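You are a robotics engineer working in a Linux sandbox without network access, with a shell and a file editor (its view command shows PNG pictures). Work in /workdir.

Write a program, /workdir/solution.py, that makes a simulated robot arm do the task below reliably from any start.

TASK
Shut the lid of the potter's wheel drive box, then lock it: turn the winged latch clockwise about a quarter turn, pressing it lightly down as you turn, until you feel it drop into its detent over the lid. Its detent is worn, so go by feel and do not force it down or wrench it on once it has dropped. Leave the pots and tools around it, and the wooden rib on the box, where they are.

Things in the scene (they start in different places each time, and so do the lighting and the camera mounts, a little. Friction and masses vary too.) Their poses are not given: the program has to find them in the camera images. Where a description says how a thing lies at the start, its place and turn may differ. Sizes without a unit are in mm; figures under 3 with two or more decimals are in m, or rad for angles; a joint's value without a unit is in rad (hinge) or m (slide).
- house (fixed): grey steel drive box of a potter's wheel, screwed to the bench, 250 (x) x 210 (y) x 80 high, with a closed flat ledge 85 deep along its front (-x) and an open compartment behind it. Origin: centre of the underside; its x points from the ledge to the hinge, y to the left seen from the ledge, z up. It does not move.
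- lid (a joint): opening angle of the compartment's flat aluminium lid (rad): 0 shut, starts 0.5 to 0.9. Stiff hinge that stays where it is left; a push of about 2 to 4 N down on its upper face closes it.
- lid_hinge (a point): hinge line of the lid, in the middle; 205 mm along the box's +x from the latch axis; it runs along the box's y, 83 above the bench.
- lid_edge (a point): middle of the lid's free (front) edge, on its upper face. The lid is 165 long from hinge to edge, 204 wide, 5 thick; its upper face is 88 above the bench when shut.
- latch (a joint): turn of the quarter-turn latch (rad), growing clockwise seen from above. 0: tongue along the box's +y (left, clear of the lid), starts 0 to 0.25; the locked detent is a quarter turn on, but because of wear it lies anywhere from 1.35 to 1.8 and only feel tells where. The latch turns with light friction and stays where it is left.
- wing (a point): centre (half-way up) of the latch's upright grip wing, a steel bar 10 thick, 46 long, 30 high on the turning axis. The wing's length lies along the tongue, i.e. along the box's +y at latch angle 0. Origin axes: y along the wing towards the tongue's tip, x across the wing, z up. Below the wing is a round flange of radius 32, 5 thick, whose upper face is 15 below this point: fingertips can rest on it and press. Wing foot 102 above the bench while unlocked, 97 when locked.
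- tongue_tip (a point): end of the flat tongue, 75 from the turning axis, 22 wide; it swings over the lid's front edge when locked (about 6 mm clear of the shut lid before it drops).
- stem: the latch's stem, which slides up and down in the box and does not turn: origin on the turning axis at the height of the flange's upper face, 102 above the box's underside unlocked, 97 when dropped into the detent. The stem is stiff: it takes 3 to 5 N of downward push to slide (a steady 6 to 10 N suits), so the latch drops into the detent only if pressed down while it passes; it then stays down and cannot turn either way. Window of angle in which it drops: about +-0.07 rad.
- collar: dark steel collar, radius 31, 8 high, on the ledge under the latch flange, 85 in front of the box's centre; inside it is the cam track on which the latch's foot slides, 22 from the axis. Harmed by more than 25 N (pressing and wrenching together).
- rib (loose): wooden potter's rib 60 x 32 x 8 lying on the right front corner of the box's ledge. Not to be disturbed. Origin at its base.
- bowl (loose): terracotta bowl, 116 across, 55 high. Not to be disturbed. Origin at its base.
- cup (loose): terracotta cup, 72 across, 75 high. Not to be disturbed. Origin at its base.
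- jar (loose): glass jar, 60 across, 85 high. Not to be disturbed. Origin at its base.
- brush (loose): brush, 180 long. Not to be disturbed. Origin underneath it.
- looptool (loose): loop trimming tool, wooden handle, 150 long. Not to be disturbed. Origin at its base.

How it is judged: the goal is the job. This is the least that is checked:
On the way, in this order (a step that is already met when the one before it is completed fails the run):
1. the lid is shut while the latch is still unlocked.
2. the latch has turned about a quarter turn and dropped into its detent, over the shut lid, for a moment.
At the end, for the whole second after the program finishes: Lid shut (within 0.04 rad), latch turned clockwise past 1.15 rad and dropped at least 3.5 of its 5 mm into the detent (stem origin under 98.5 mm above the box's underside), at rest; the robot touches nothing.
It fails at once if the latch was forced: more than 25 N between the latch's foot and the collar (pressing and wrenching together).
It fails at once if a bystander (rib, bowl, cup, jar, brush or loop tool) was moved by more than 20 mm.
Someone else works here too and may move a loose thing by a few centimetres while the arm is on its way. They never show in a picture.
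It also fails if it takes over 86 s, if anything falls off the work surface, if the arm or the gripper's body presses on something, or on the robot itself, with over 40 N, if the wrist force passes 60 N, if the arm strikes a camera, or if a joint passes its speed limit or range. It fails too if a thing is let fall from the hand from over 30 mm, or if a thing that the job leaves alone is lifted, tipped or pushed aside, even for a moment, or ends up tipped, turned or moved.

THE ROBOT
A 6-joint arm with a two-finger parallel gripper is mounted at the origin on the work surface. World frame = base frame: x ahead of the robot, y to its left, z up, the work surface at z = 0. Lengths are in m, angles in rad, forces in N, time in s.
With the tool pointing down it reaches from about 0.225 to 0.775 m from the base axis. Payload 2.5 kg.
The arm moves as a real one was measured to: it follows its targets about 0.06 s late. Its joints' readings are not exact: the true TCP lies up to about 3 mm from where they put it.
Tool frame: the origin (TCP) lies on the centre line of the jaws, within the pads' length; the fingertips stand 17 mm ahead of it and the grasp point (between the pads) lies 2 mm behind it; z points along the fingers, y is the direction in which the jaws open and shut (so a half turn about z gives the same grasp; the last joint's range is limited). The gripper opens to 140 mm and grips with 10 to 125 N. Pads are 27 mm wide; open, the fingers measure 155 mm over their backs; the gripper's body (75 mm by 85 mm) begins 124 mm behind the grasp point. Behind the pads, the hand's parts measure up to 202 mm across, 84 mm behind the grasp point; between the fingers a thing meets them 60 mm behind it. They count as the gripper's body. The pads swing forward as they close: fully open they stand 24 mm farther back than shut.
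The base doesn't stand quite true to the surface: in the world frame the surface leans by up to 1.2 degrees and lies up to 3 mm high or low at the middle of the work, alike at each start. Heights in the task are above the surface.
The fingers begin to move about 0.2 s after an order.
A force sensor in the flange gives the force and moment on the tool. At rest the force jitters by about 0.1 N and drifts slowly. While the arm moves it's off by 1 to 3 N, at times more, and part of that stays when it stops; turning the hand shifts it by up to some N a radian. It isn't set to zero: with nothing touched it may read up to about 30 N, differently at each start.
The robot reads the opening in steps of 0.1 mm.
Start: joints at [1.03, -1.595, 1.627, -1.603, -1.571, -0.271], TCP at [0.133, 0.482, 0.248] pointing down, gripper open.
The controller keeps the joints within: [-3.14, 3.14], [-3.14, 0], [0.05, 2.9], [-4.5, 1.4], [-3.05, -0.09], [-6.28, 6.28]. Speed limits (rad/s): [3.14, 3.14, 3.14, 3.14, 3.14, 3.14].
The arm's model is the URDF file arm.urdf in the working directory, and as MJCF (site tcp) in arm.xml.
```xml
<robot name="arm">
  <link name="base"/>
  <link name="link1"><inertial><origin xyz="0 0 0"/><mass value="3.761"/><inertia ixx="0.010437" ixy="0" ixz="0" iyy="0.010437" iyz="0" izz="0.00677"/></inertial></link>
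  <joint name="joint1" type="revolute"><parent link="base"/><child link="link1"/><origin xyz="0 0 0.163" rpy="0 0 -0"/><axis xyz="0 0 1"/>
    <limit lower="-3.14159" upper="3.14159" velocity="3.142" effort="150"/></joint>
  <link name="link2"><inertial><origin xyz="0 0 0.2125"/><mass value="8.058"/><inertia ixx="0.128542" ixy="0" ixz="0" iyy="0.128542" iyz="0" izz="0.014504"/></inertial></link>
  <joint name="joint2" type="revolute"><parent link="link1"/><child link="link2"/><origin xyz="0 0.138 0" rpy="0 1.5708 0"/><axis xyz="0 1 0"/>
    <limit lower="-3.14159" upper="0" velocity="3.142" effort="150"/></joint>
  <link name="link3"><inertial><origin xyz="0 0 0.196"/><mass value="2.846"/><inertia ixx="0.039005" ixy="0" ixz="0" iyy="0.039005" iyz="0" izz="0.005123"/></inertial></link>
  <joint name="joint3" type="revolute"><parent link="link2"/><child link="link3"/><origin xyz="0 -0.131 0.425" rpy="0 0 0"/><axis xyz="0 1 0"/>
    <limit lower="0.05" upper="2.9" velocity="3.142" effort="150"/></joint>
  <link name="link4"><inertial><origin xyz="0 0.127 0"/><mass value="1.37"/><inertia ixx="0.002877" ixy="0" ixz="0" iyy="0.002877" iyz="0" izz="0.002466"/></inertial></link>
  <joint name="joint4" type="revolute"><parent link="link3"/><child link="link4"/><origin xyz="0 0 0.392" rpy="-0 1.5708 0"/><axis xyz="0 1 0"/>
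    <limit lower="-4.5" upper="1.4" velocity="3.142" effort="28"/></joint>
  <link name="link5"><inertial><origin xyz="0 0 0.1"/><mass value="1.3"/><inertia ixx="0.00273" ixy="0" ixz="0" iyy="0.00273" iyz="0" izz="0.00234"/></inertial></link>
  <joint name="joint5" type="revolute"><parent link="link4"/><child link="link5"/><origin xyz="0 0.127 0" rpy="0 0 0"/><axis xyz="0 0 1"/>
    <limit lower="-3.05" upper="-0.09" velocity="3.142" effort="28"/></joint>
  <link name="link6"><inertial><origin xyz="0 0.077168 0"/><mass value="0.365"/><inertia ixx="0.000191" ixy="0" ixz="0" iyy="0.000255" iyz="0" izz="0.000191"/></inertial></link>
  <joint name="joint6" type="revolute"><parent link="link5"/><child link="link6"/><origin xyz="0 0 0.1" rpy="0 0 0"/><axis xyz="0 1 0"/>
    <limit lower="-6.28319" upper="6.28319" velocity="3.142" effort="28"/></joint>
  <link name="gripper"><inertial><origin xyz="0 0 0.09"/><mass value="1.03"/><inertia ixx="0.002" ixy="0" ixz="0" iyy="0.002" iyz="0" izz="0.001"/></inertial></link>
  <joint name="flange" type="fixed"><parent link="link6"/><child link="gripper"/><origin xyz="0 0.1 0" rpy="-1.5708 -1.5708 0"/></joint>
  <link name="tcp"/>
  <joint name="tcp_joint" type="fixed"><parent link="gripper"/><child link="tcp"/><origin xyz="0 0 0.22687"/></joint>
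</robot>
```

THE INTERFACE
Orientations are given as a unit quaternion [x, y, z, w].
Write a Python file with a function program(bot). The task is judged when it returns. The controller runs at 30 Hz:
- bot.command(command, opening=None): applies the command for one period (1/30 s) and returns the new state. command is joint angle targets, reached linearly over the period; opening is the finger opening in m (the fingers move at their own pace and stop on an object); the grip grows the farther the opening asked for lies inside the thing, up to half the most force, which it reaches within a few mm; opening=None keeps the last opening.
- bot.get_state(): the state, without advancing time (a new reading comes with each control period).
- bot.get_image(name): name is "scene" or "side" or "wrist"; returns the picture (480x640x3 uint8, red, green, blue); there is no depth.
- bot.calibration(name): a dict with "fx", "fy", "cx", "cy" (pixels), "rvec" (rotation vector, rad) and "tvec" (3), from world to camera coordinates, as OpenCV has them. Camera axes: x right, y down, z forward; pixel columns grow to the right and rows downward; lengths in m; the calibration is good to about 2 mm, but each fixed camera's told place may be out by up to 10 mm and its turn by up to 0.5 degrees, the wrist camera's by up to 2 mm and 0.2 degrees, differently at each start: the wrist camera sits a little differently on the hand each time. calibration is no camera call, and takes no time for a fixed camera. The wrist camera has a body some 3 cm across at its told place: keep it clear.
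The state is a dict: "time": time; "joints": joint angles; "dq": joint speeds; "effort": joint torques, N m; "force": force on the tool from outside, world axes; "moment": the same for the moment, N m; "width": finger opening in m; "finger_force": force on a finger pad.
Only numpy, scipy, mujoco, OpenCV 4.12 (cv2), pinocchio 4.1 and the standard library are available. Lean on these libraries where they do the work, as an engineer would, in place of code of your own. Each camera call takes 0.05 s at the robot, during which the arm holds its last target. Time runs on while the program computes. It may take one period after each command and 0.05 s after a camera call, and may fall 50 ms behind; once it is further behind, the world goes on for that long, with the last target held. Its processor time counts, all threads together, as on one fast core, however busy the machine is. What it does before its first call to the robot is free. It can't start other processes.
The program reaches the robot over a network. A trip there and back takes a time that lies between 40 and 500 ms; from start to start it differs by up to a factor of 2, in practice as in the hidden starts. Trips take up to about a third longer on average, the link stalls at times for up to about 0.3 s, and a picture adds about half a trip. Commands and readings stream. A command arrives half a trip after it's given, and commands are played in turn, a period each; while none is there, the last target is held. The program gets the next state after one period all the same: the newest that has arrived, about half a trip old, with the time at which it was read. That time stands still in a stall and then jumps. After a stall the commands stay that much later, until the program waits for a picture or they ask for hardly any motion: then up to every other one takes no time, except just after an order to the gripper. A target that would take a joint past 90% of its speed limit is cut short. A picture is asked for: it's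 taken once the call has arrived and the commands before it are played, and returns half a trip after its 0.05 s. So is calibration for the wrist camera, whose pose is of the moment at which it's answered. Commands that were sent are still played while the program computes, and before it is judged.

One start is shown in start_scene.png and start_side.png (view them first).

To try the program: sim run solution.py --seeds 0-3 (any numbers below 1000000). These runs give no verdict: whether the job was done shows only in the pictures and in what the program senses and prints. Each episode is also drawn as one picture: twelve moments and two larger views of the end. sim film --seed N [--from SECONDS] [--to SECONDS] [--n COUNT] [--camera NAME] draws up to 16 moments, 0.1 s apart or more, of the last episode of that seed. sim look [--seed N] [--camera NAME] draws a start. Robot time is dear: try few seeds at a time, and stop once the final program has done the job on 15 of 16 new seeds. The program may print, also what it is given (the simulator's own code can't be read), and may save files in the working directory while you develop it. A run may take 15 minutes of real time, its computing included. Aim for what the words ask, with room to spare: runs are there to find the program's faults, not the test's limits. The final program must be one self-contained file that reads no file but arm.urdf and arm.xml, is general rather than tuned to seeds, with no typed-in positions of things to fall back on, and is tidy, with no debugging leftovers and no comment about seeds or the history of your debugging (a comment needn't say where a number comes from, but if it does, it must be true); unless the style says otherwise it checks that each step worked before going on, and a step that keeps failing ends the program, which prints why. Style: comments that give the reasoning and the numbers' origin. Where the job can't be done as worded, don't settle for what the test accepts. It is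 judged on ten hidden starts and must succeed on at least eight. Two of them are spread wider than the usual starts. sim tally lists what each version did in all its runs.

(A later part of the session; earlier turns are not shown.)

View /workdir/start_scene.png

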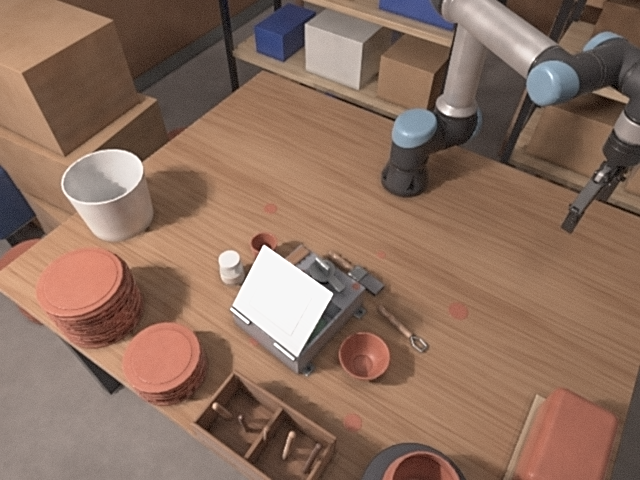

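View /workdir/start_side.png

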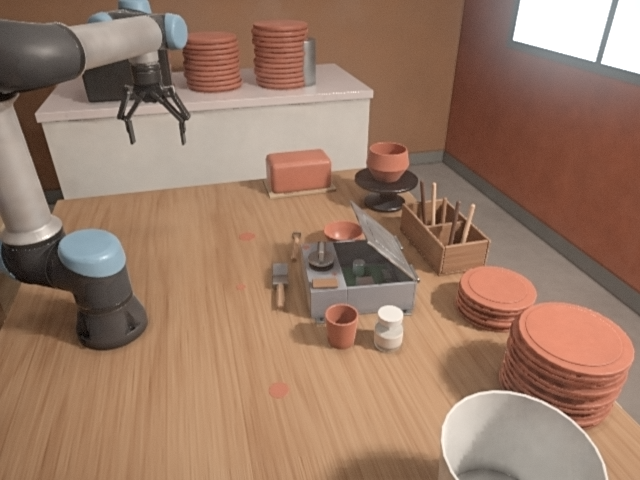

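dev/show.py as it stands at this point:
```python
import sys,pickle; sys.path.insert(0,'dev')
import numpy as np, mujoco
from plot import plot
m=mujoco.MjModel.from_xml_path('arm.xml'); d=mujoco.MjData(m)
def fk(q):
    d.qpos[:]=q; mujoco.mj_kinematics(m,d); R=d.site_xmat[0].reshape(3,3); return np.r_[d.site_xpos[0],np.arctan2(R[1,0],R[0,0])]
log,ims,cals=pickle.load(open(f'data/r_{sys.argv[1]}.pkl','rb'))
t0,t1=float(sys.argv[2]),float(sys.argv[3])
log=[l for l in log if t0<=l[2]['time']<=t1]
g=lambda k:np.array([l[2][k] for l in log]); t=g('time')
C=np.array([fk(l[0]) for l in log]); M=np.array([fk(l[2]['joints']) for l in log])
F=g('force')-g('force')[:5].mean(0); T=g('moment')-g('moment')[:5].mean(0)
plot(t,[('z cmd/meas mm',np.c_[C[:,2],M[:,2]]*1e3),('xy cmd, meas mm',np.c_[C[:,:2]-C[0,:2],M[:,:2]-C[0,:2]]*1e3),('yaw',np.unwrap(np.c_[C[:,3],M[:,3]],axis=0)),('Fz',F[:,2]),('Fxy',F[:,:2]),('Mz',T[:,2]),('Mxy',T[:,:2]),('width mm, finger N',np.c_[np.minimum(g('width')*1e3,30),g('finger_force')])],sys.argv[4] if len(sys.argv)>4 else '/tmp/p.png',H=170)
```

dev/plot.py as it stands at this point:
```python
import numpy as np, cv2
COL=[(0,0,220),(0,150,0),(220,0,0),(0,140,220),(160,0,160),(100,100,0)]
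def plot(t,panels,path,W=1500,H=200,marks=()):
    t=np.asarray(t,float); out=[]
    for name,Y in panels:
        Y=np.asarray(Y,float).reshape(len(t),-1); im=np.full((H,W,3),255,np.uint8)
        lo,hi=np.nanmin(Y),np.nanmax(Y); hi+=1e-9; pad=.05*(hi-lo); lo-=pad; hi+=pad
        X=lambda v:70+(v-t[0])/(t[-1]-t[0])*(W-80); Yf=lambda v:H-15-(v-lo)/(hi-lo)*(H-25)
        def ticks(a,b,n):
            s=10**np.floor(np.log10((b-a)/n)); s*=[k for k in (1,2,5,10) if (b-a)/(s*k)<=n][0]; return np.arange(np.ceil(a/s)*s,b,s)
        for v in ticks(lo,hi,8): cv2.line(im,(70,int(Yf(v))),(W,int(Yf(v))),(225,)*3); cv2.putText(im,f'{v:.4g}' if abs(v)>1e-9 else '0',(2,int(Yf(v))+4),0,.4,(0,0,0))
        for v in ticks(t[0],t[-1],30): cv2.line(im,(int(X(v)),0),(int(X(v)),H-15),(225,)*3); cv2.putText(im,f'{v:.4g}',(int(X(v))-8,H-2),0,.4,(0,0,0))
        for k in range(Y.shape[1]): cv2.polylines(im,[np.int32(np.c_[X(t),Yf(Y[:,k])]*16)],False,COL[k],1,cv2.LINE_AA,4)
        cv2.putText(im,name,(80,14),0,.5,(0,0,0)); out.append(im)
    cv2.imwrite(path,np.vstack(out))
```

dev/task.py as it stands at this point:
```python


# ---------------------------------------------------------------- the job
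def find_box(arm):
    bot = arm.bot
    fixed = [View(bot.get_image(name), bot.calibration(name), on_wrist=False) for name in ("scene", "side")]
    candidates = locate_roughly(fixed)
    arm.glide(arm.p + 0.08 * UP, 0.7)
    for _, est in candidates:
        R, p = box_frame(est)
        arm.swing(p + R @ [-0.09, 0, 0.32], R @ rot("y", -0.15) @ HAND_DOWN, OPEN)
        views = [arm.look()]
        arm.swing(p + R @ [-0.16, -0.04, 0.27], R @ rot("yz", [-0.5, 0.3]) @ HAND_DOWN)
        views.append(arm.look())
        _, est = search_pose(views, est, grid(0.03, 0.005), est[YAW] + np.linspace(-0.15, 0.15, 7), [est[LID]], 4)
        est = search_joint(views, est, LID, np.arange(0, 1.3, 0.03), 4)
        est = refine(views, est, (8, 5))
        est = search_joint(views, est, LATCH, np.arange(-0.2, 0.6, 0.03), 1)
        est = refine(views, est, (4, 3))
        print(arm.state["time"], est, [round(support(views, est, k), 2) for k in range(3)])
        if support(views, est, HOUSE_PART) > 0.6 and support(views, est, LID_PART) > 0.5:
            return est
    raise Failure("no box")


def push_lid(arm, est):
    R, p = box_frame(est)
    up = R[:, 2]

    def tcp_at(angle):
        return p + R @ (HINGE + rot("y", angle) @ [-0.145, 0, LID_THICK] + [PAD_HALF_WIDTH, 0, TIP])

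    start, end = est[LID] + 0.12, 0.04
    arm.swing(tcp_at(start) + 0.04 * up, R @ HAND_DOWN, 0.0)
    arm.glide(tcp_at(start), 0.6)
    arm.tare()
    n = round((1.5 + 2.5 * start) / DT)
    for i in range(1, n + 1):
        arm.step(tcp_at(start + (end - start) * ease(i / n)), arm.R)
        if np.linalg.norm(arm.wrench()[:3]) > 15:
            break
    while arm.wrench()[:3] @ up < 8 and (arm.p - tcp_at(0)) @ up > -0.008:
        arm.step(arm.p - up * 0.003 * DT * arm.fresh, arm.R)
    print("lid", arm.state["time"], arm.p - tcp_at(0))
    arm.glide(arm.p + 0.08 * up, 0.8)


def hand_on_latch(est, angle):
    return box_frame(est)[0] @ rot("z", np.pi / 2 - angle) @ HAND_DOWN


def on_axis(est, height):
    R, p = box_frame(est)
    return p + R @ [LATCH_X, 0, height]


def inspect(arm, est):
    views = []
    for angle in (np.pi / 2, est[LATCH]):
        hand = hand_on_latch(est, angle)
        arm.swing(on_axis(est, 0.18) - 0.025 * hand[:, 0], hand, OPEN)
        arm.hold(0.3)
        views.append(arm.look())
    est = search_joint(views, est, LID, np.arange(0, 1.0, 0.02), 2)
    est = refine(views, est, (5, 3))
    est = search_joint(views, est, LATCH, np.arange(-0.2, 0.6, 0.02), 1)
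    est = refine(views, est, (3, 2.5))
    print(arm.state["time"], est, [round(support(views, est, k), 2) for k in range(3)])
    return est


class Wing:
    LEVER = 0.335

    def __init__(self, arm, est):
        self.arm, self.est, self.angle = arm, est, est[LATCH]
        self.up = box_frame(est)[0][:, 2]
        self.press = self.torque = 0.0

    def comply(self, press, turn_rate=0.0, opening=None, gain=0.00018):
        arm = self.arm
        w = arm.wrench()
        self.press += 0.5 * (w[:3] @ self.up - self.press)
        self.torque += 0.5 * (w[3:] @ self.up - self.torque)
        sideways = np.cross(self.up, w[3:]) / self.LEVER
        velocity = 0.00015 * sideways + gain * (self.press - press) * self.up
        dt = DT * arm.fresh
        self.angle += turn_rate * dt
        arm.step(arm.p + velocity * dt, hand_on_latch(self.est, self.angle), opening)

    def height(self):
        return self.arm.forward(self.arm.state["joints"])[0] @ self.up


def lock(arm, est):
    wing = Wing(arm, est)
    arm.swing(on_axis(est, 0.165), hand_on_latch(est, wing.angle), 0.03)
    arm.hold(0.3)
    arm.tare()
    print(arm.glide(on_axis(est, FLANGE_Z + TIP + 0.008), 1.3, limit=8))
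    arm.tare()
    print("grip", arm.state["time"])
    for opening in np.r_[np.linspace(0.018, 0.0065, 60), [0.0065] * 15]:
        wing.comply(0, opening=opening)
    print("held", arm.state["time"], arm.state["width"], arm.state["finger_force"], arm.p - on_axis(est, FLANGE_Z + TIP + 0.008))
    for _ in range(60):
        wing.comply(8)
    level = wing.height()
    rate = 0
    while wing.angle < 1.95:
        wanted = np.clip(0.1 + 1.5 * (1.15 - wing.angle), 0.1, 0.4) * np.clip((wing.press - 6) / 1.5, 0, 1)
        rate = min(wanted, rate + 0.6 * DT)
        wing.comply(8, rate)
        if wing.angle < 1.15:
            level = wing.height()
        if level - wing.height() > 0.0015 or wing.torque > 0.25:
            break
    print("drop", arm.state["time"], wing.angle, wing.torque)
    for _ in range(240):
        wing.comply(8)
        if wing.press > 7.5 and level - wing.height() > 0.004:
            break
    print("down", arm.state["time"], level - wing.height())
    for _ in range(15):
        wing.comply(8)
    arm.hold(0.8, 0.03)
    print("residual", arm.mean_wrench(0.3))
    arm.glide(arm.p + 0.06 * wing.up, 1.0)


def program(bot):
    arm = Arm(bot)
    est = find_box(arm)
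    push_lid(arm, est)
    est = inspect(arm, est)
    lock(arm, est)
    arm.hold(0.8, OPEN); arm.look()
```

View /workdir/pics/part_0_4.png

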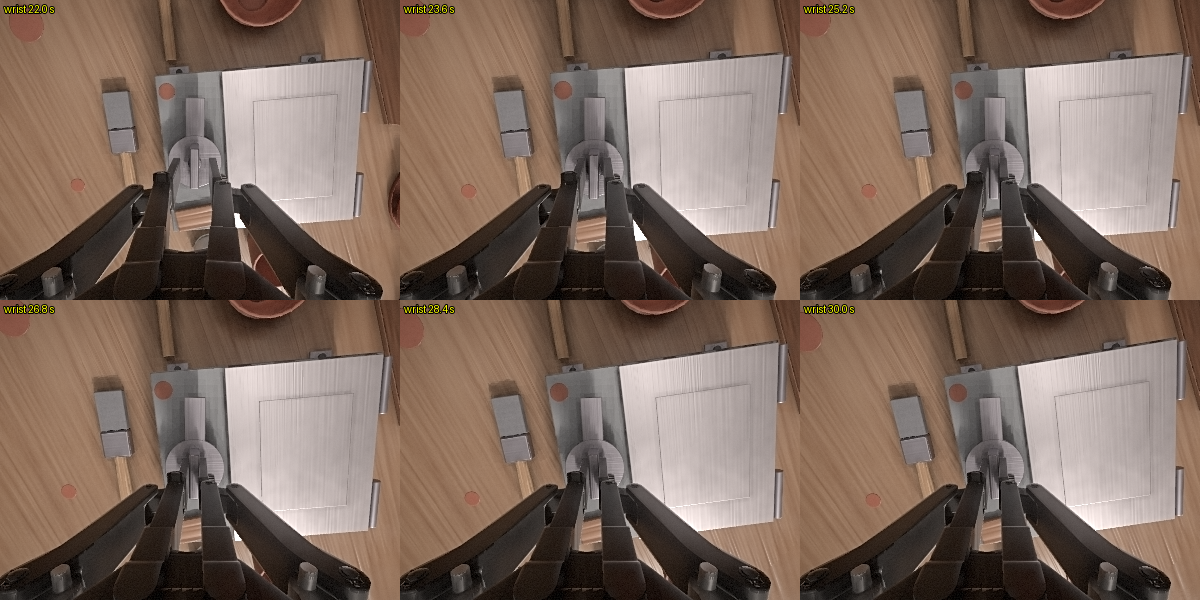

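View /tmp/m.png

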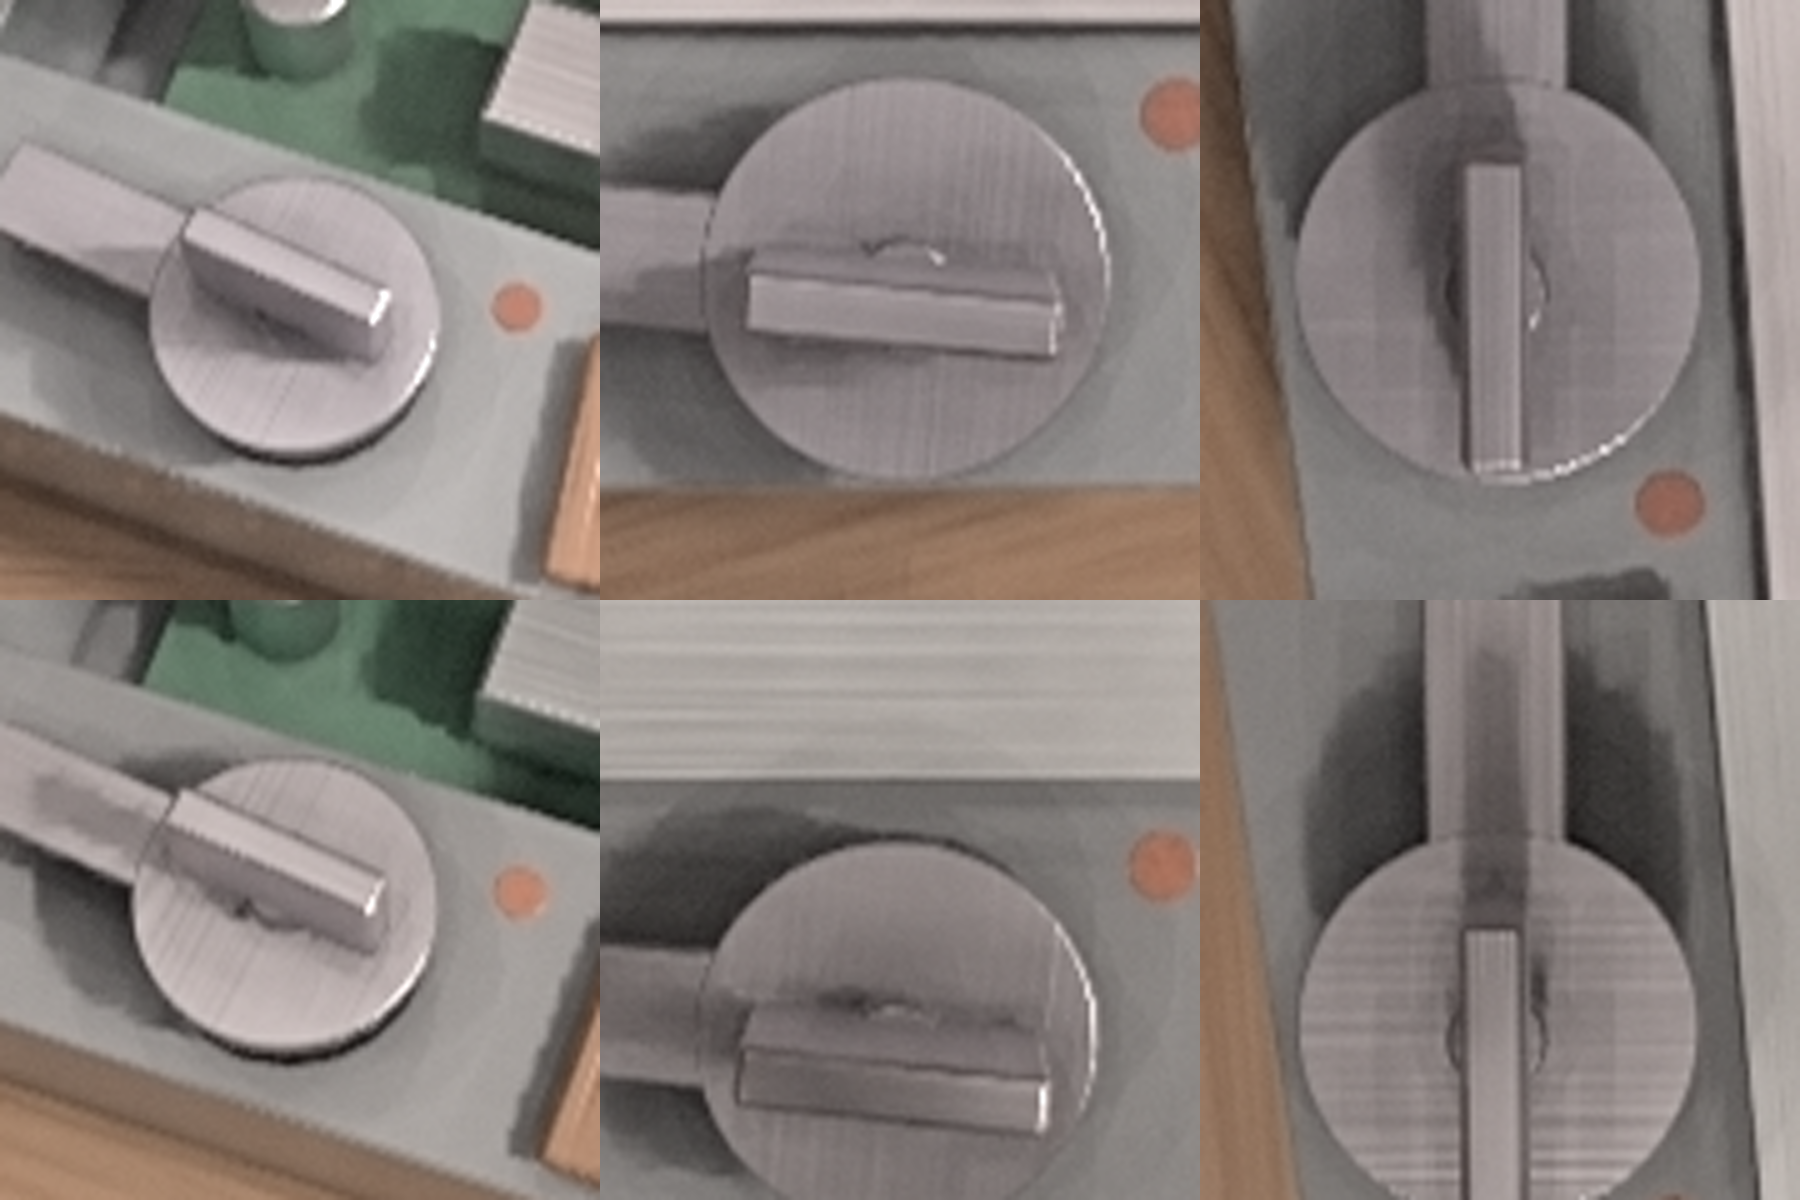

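```bash
cd /workdir; cat > dev/exp2.py <<'E'

def program(bot):
    arm = Arm(bot)
    est = find_box(arm)
    push_lid(arm, est)
    est = inspect(arm, est)
    wing = Wing(arm, est)
    arm.swing(on_axis(est, 0.165), hand_on_latch(est, wing.angle), 0.03)
    for h,off,end in [(.020,0,.011),(.020,0,.007),(.008,.022,.007),(.008,0,.014)]:
        arm.glide(on_axis(est, FLANGE_Z + TIP + h)+off*arm.R[:,0], 1.0, limit=8)
        arm.tare(); print('grip',h,off,arm.state['time'])
        for opening in np.r_[np.linspace(0.018, end, 45), [end] * 15]:
            wing.comply(0, opening=opening)
        print(arm.state['width'],arm.state['finger_force'])
        arm.look()
        for i in range(30):
            arm.p=on_axis(est,0)+Rotation.from_rotvec(-wing.up*.15*DT).apply(arm.p-on_axis(est,0))
            wing.comply(0,.15)
        arm.hold(.3); print('torque',wing.torque); arm.look()
        arm.hold(.5,.03)
    arm.glide(arm.p + 0.06 * wing.up, 1.0)
E
cat dev/vision.py dev/arm.py dev/task.py dev/exp2.py dev/rec.py > dev/run.py; sim run dev/run.py --seeds 5
```

```text
seed 5: ran (47.66 s, 3.63 s of it while the program computed)
  peaks (forces smoothed over 0.04 s; joint_speed as a share of its limit): {'wrist_N': 14.1, 'joint_speed': 0.6}
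  printed:
    5.85 [ 0.5749  0.0223 -0.0006  0.0032  0.0063 -0.1393  0.5132  0.1122  0.0009 -0.0004  0.0012  0.0001  0.0014  0.0002] [np.float64(0.93), np.float64(0.92), np.float64(0.88)]
    lid 14.475 [ 0.0003 -0.     -0.0011]
    18.7917 [ 0.5743  0.0229 -0.0035  0.0031  0.0079 -0.1396  0.0073  0.0929  0.0013 -0.0004  0.0001  0.0004  0.001   0.    ] [np.float64(0.92), np.float64(1.0), np.float64(0.91)]
    grip 0.02 0 21.9083
    0.011039 0.0
    torque 0.05467034656400646
    grip 0.02 0 28.1583
    0.008246 31.488216519355774
    torque 0.0532458489732631
    grip 0.008 0.022 34.4
    0.008379000000000001 36.1978143453598
    torque -0.034937721794508346
    grip 0.008 0 40.6417
    0.014364 10.052718250080943
    torque 0.14122409713046774
    tag 049793
seed 5 drawn, picture: /workdir/pics/film_7_5.png
1 run
```

```bash
cd /workdir; python3 dev/show.py 049793 21.5 47 /tmp/p1.png; python3 - <<'E'
import pickle,cv2,numpy as np
log,ims,cals=pickle.load(open('data/r_049793.pkl','rb'))
Z=lambda im,u,v:cv2.resize(im[v-100:v+80,u-60:u+60,::-1],None,fx=3.5,fy=3.5,interpolation=cv2.INTER_CUBIC)
z=[Z(i[1],315,250) for i in ims[6:]]
cv2.imwrite('/tmp/m.png',np.vstack([np.hstack(z[0::2]),np.hstack(z[1::2])]))
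E
```

View /tmp/p1.png

View /tmp/m.png

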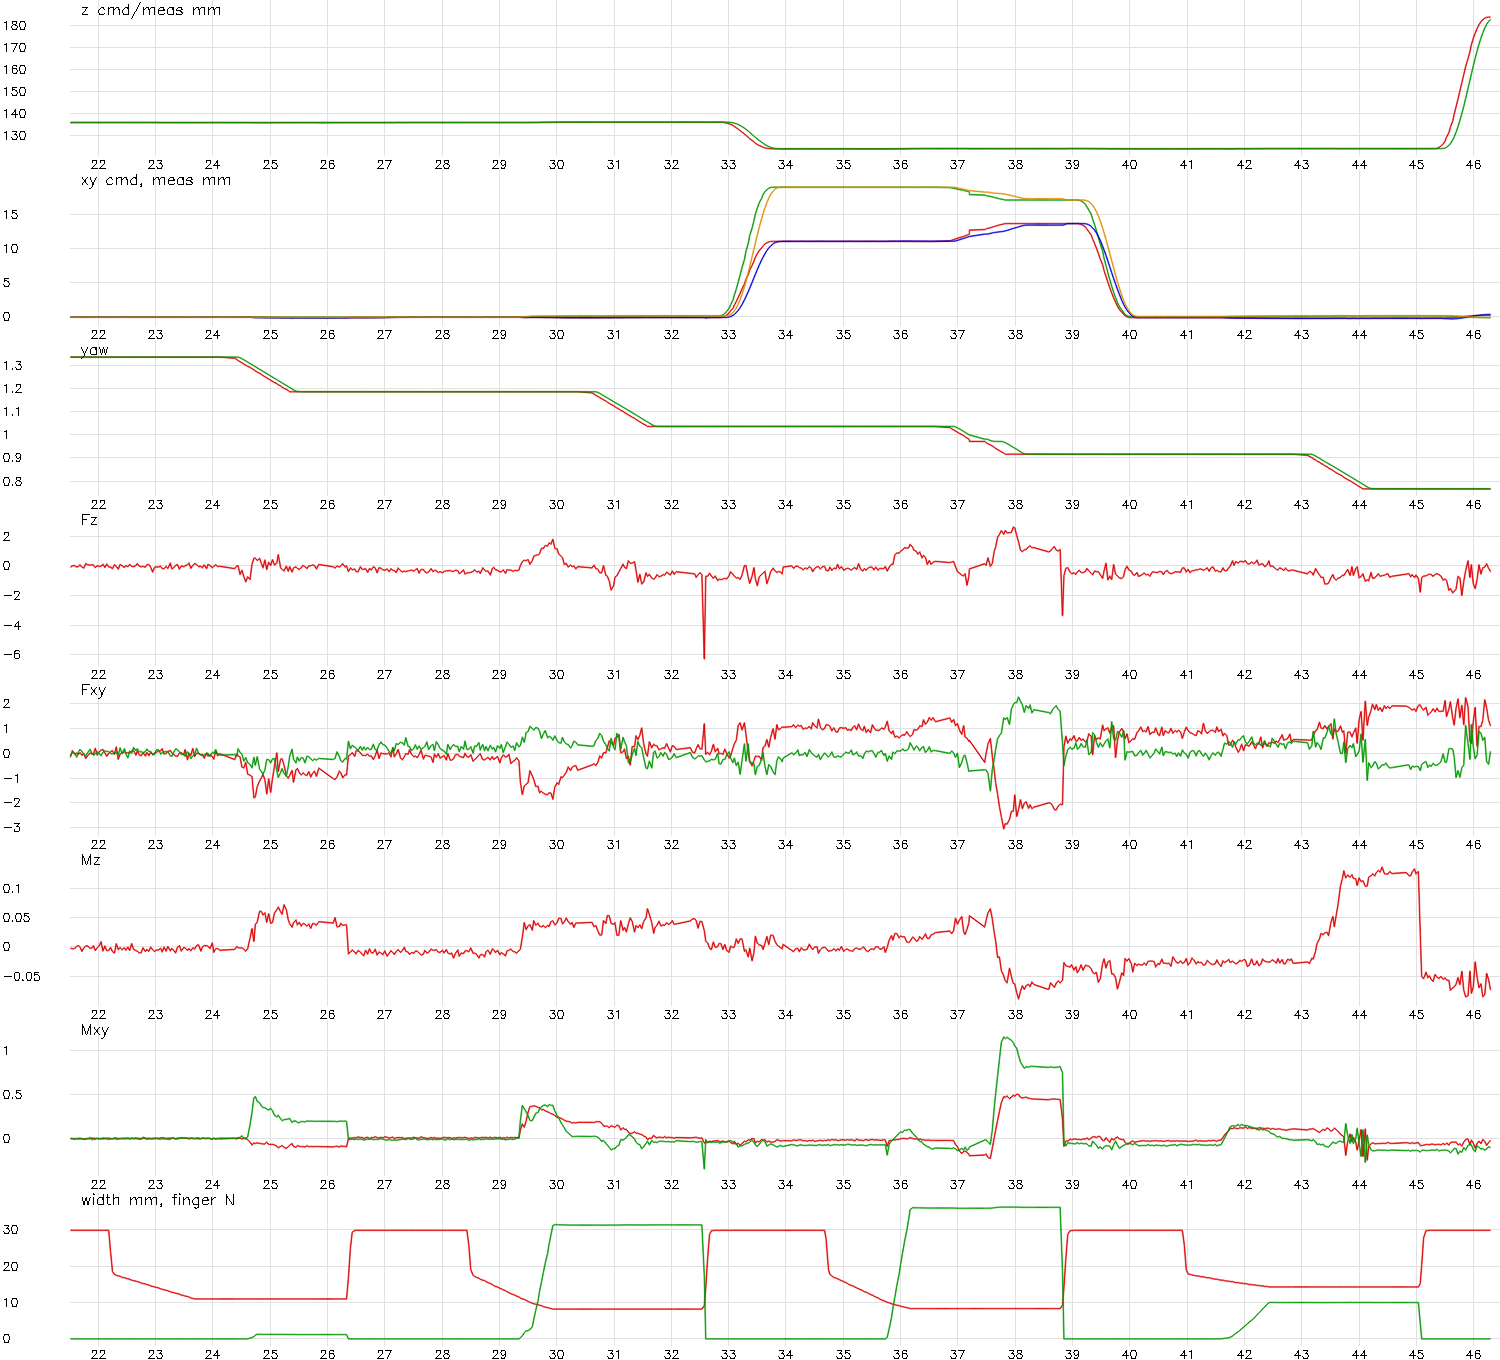

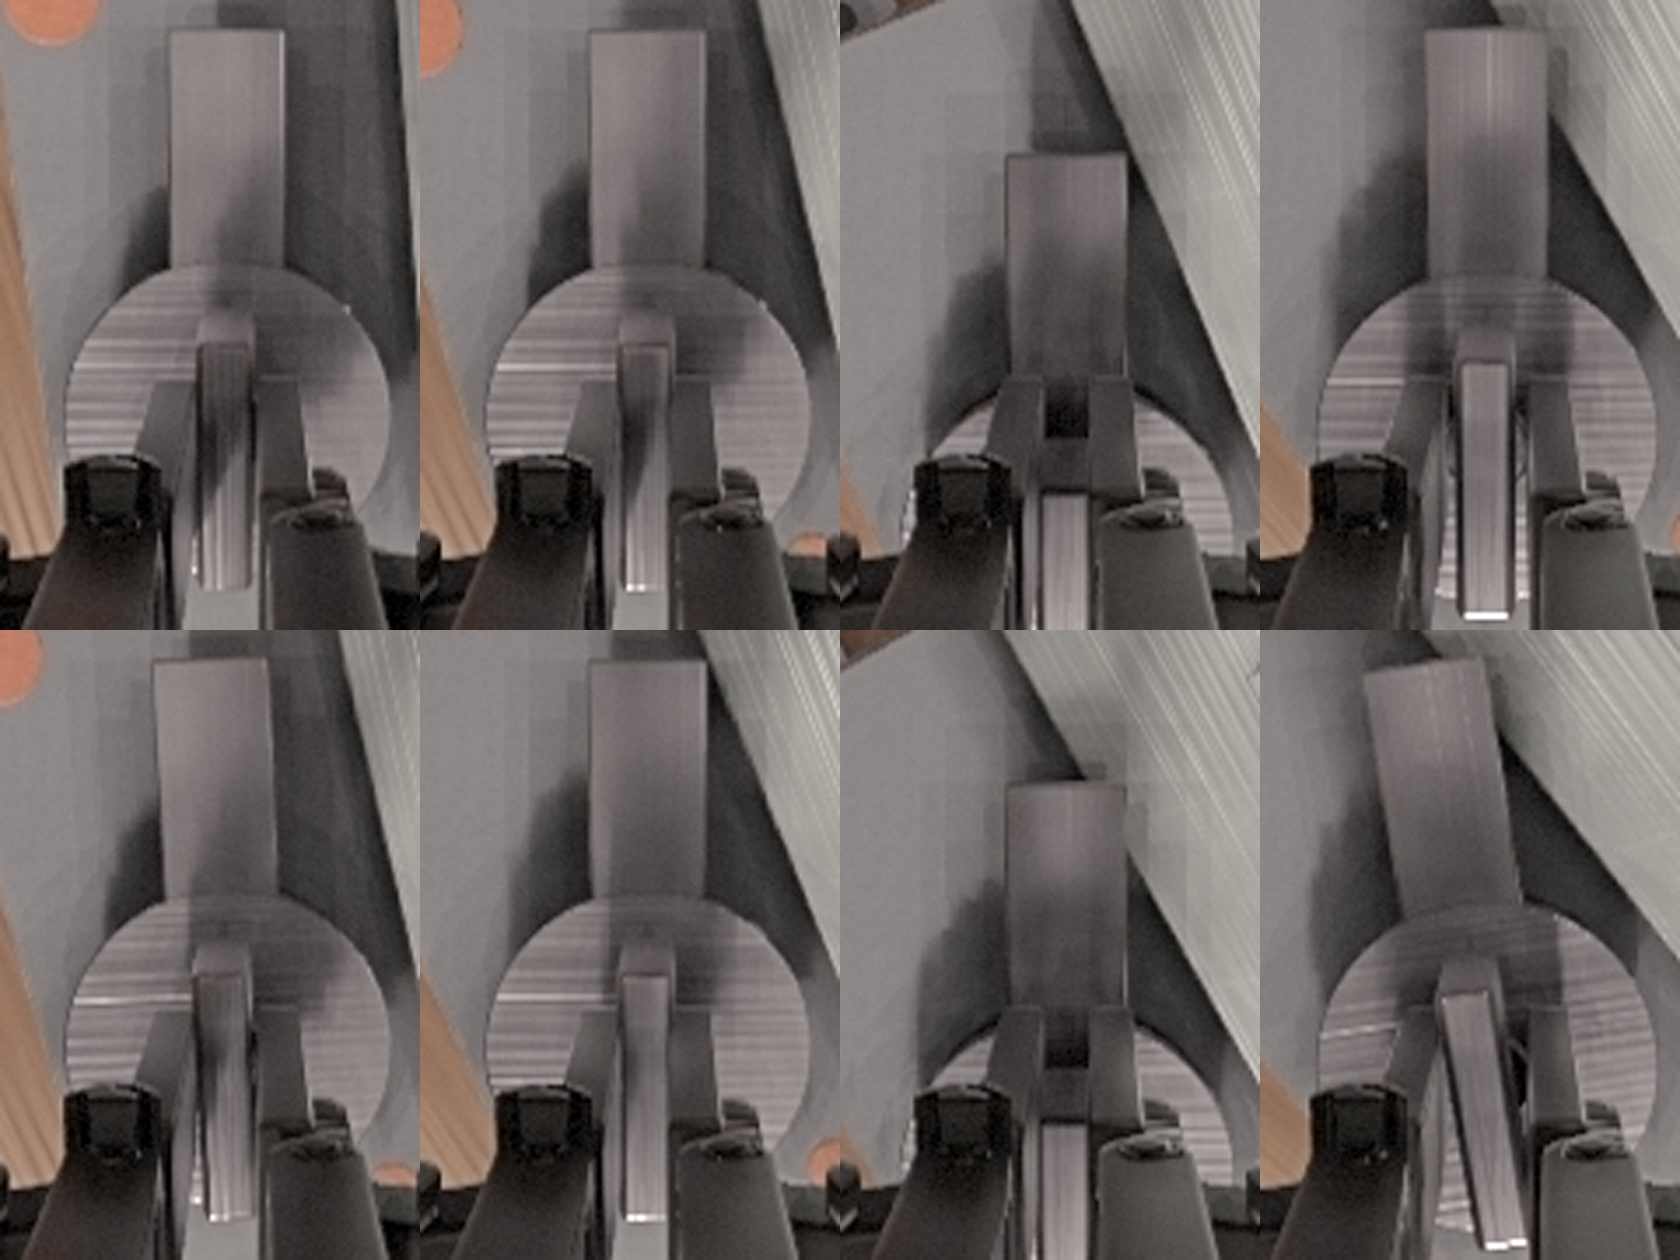

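```bash
cd /workdir; python3 - <<'E'
s=open('dev/task.py').read()
s=s.replace('''    print("lid", arm.state["time"], arm.p - tcp_at(0))
    arm.glide(arm.p + 0.08 * up, 0.8)
''','''    arm.hold(0.3)
    touched = arm.forward(arm.state["joints"])[0] - TIP * up
    print("lid", arm.state["time"], arm.p - tcp_at(0), touched)
    arm.glide(arm.p + 0.08 * up, 0.8)
    return touched
''')
s=s.replace('''    push_lid(arm, est)
    est = inspect(arm, est)
''','''    touched = push_lid(arm, est)
    est = inspect(arm, est)
    R, p = box_frame(est)
    dz = (touched - p) @ R[:, 2] - HINGE[2] - LID_THICK
    print("dz", dz)
    est[Z] += dz
''')
s=s.replace("TIP + 0.008","TIP + 0.017").replace("np.linspace(0.018, 0.0065, 60), [0.0065] * 15","np.linspace(0.015, 0.007, 45), [0.007] * 15")
s=s.replace("    arm.hold(0.8, 0.03)\n","    for opening in np.linspace(0.007, 0.012, 30):\n        wing.comply(3, opening=opening)\n    arm.hold(0.6, 0.03)\n")
open('dev/task.py','w').write(s)
E
cat dev/vision.py dev/arm.py dev/task.py dev/rec.py > dev/run.py; sim run dev/run.py --seeds 6
```

```text
seed 6: ran (53.07 s, 2.72 s of it while the program computed)
  peaks (forces smoothed over 0.04 s; joint_speed as a share of its limit): {'wrist_N': 15.41, 'joint_speed': 0.6}
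  printed:
    5.375 [ 0.5413 -0.0916 -0.0005  0.0026  0.0083 -0.0744  0.8956  0.1601  0.0008  0.0009  0.0008 -0.0017  0.0006  0.    ] [np.float64(0.97), np.float64(0.81), np.float64(0.99)]
    lid 15.3 [ 0.0003 -0.     -0.0018] [ 0.5309 -0.091   0.0865]
    19.575 [ 0.5403 -0.09   -0.0022  0.0055  0.0145 -0.0732  0.0025  0.1457  0.0013  0.001   0.0003 -0.0009  0.0009  0.    ] [np.float64(0.91), np.float64(1.0), np.float64(0.93)]
    dz 0.0005618371868312726
    True
    grip 23.9583
    held 25.9583 0.008246 31.42607867717743 [-0.0004  0.      0.0003]
    drop 39.0917 1.489601575433442 -0.43681134841213687
    down 47.0917 0.001815965019386273
    residual [ 3.0731 -4.5731 -0.6157 -0.137   0.0012 -0.4637]
    tag 656329
seed 6 drawn, picture: /workdir/pics/film_8_6.png
1 run
```

```bash
cd /workdir; python3 dev/show.py 656329 23.7 49.5 /tmp/p1.png
```

View /tmp/p1.png

View /workdir/pics/film_8_6.png

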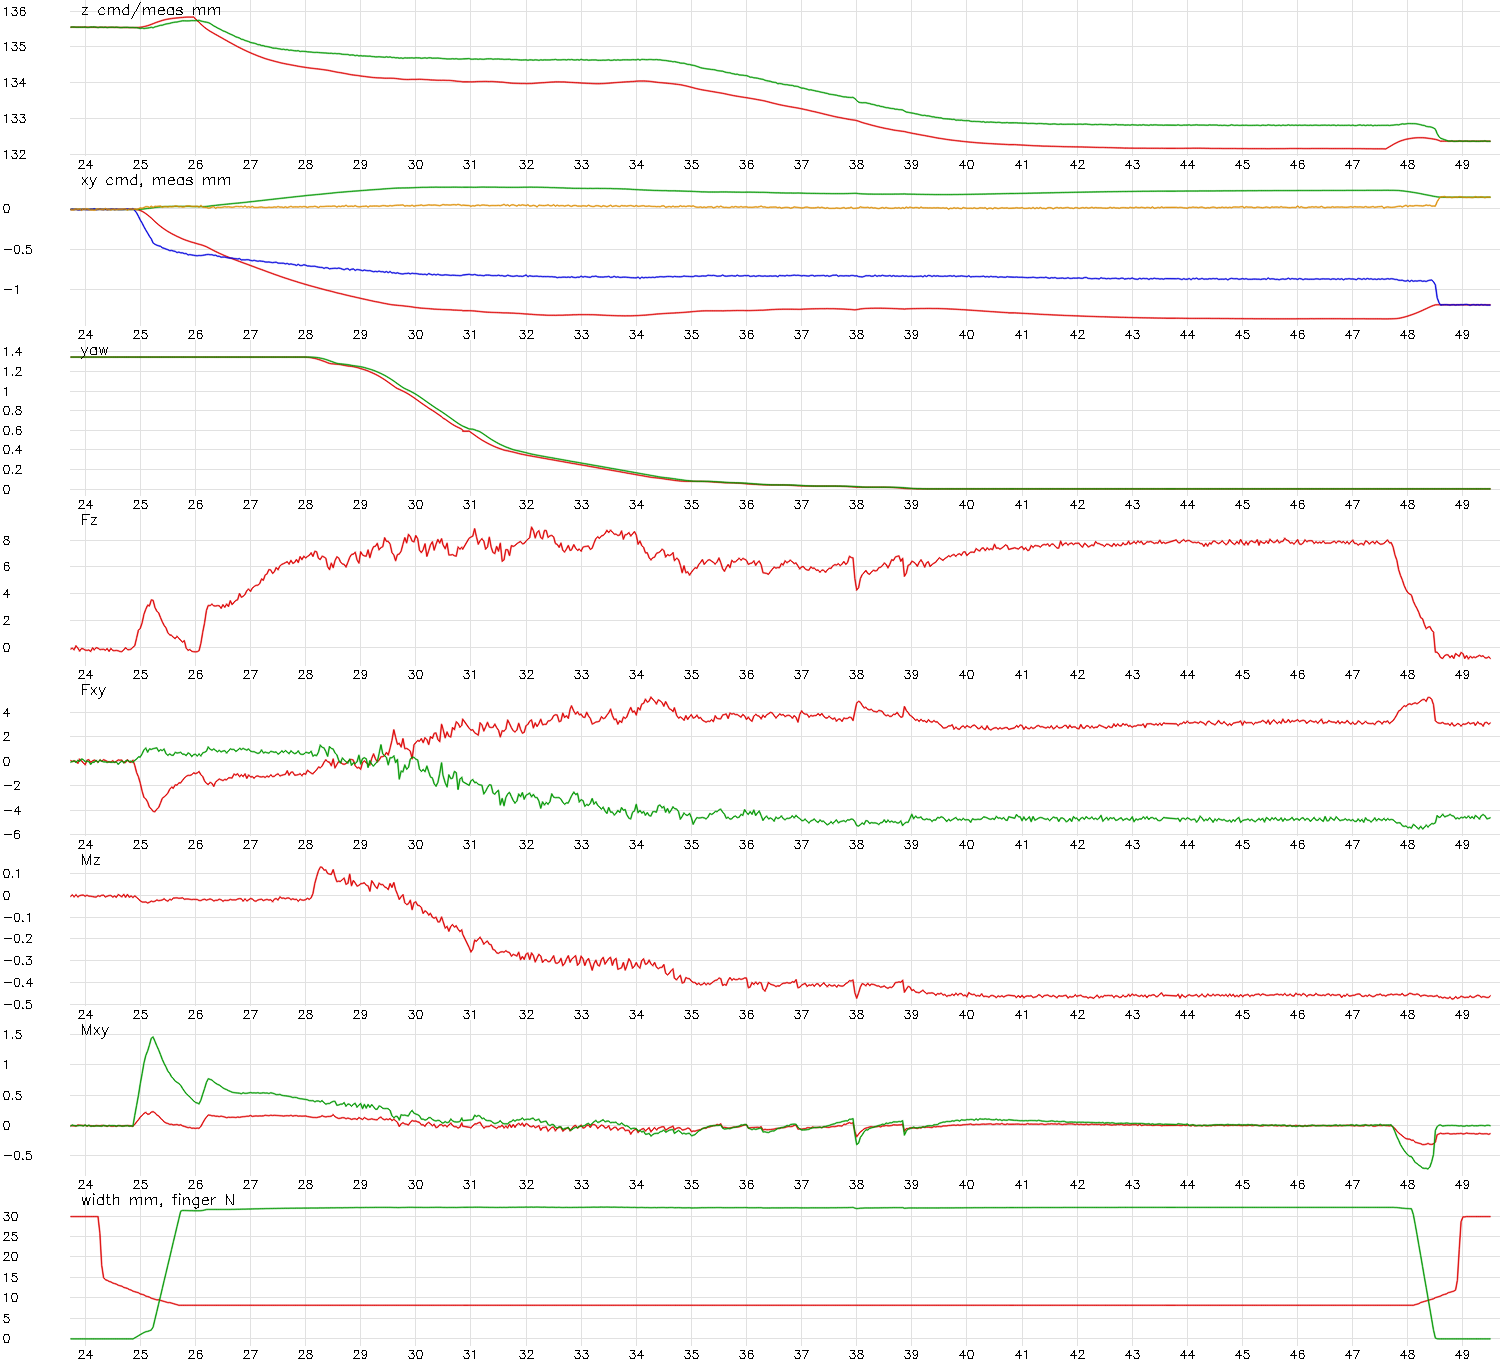

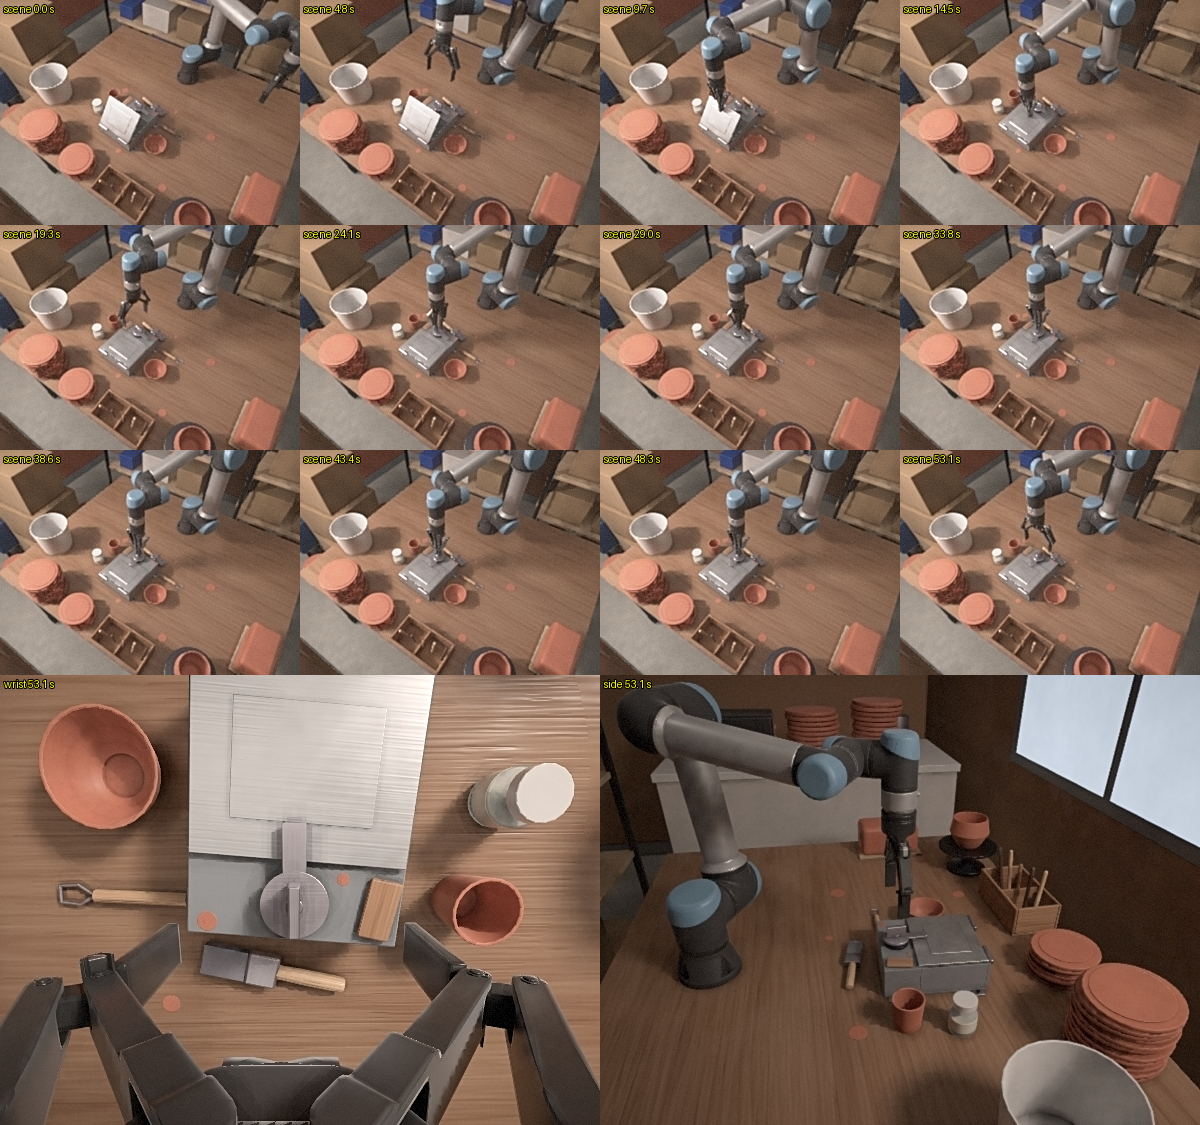

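```bash
cd /workdir; cat > /tmp/b.py <<'E'
import sys,pickle,glob; sys.path.insert(0,'dev')
import numpy as np
from plot import plot
P=[];grid=np.linspace(0.02,1.35,60)
for f in sorted(glob.glob('data/r_*')):
    log,_,_=pickle.load(open(f,'rb'))
    t=np.array([l[2]['time'] for l in log]); q=np.array([l[2]['joints'][5] for l in log]); W=np.array([np.r_[l[2]['force'],l[2]['moment']] for l in log])
    k=(t>16.5)&(t<19.8); q,W=q[k],W[k]; a=np.abs(q-q[np.argmax(np.abs(q-q[-1]))]); i0=np.argmin(a); a,W=a[i0:],W[i0:]; o=np.argsort(a)
    Y=np.array([np.interp(grid,a[o],W[o,j]) for j in range(6)]).T; Y-=Y[0]
    P+=[(f+' F',Y[:,:3]),('M',Y[:,3:])]
plot(grid,P,'/tmp/p.png',H=150,W=900)
E
python3 /tmp/b.py
```

View /tmp/p.png

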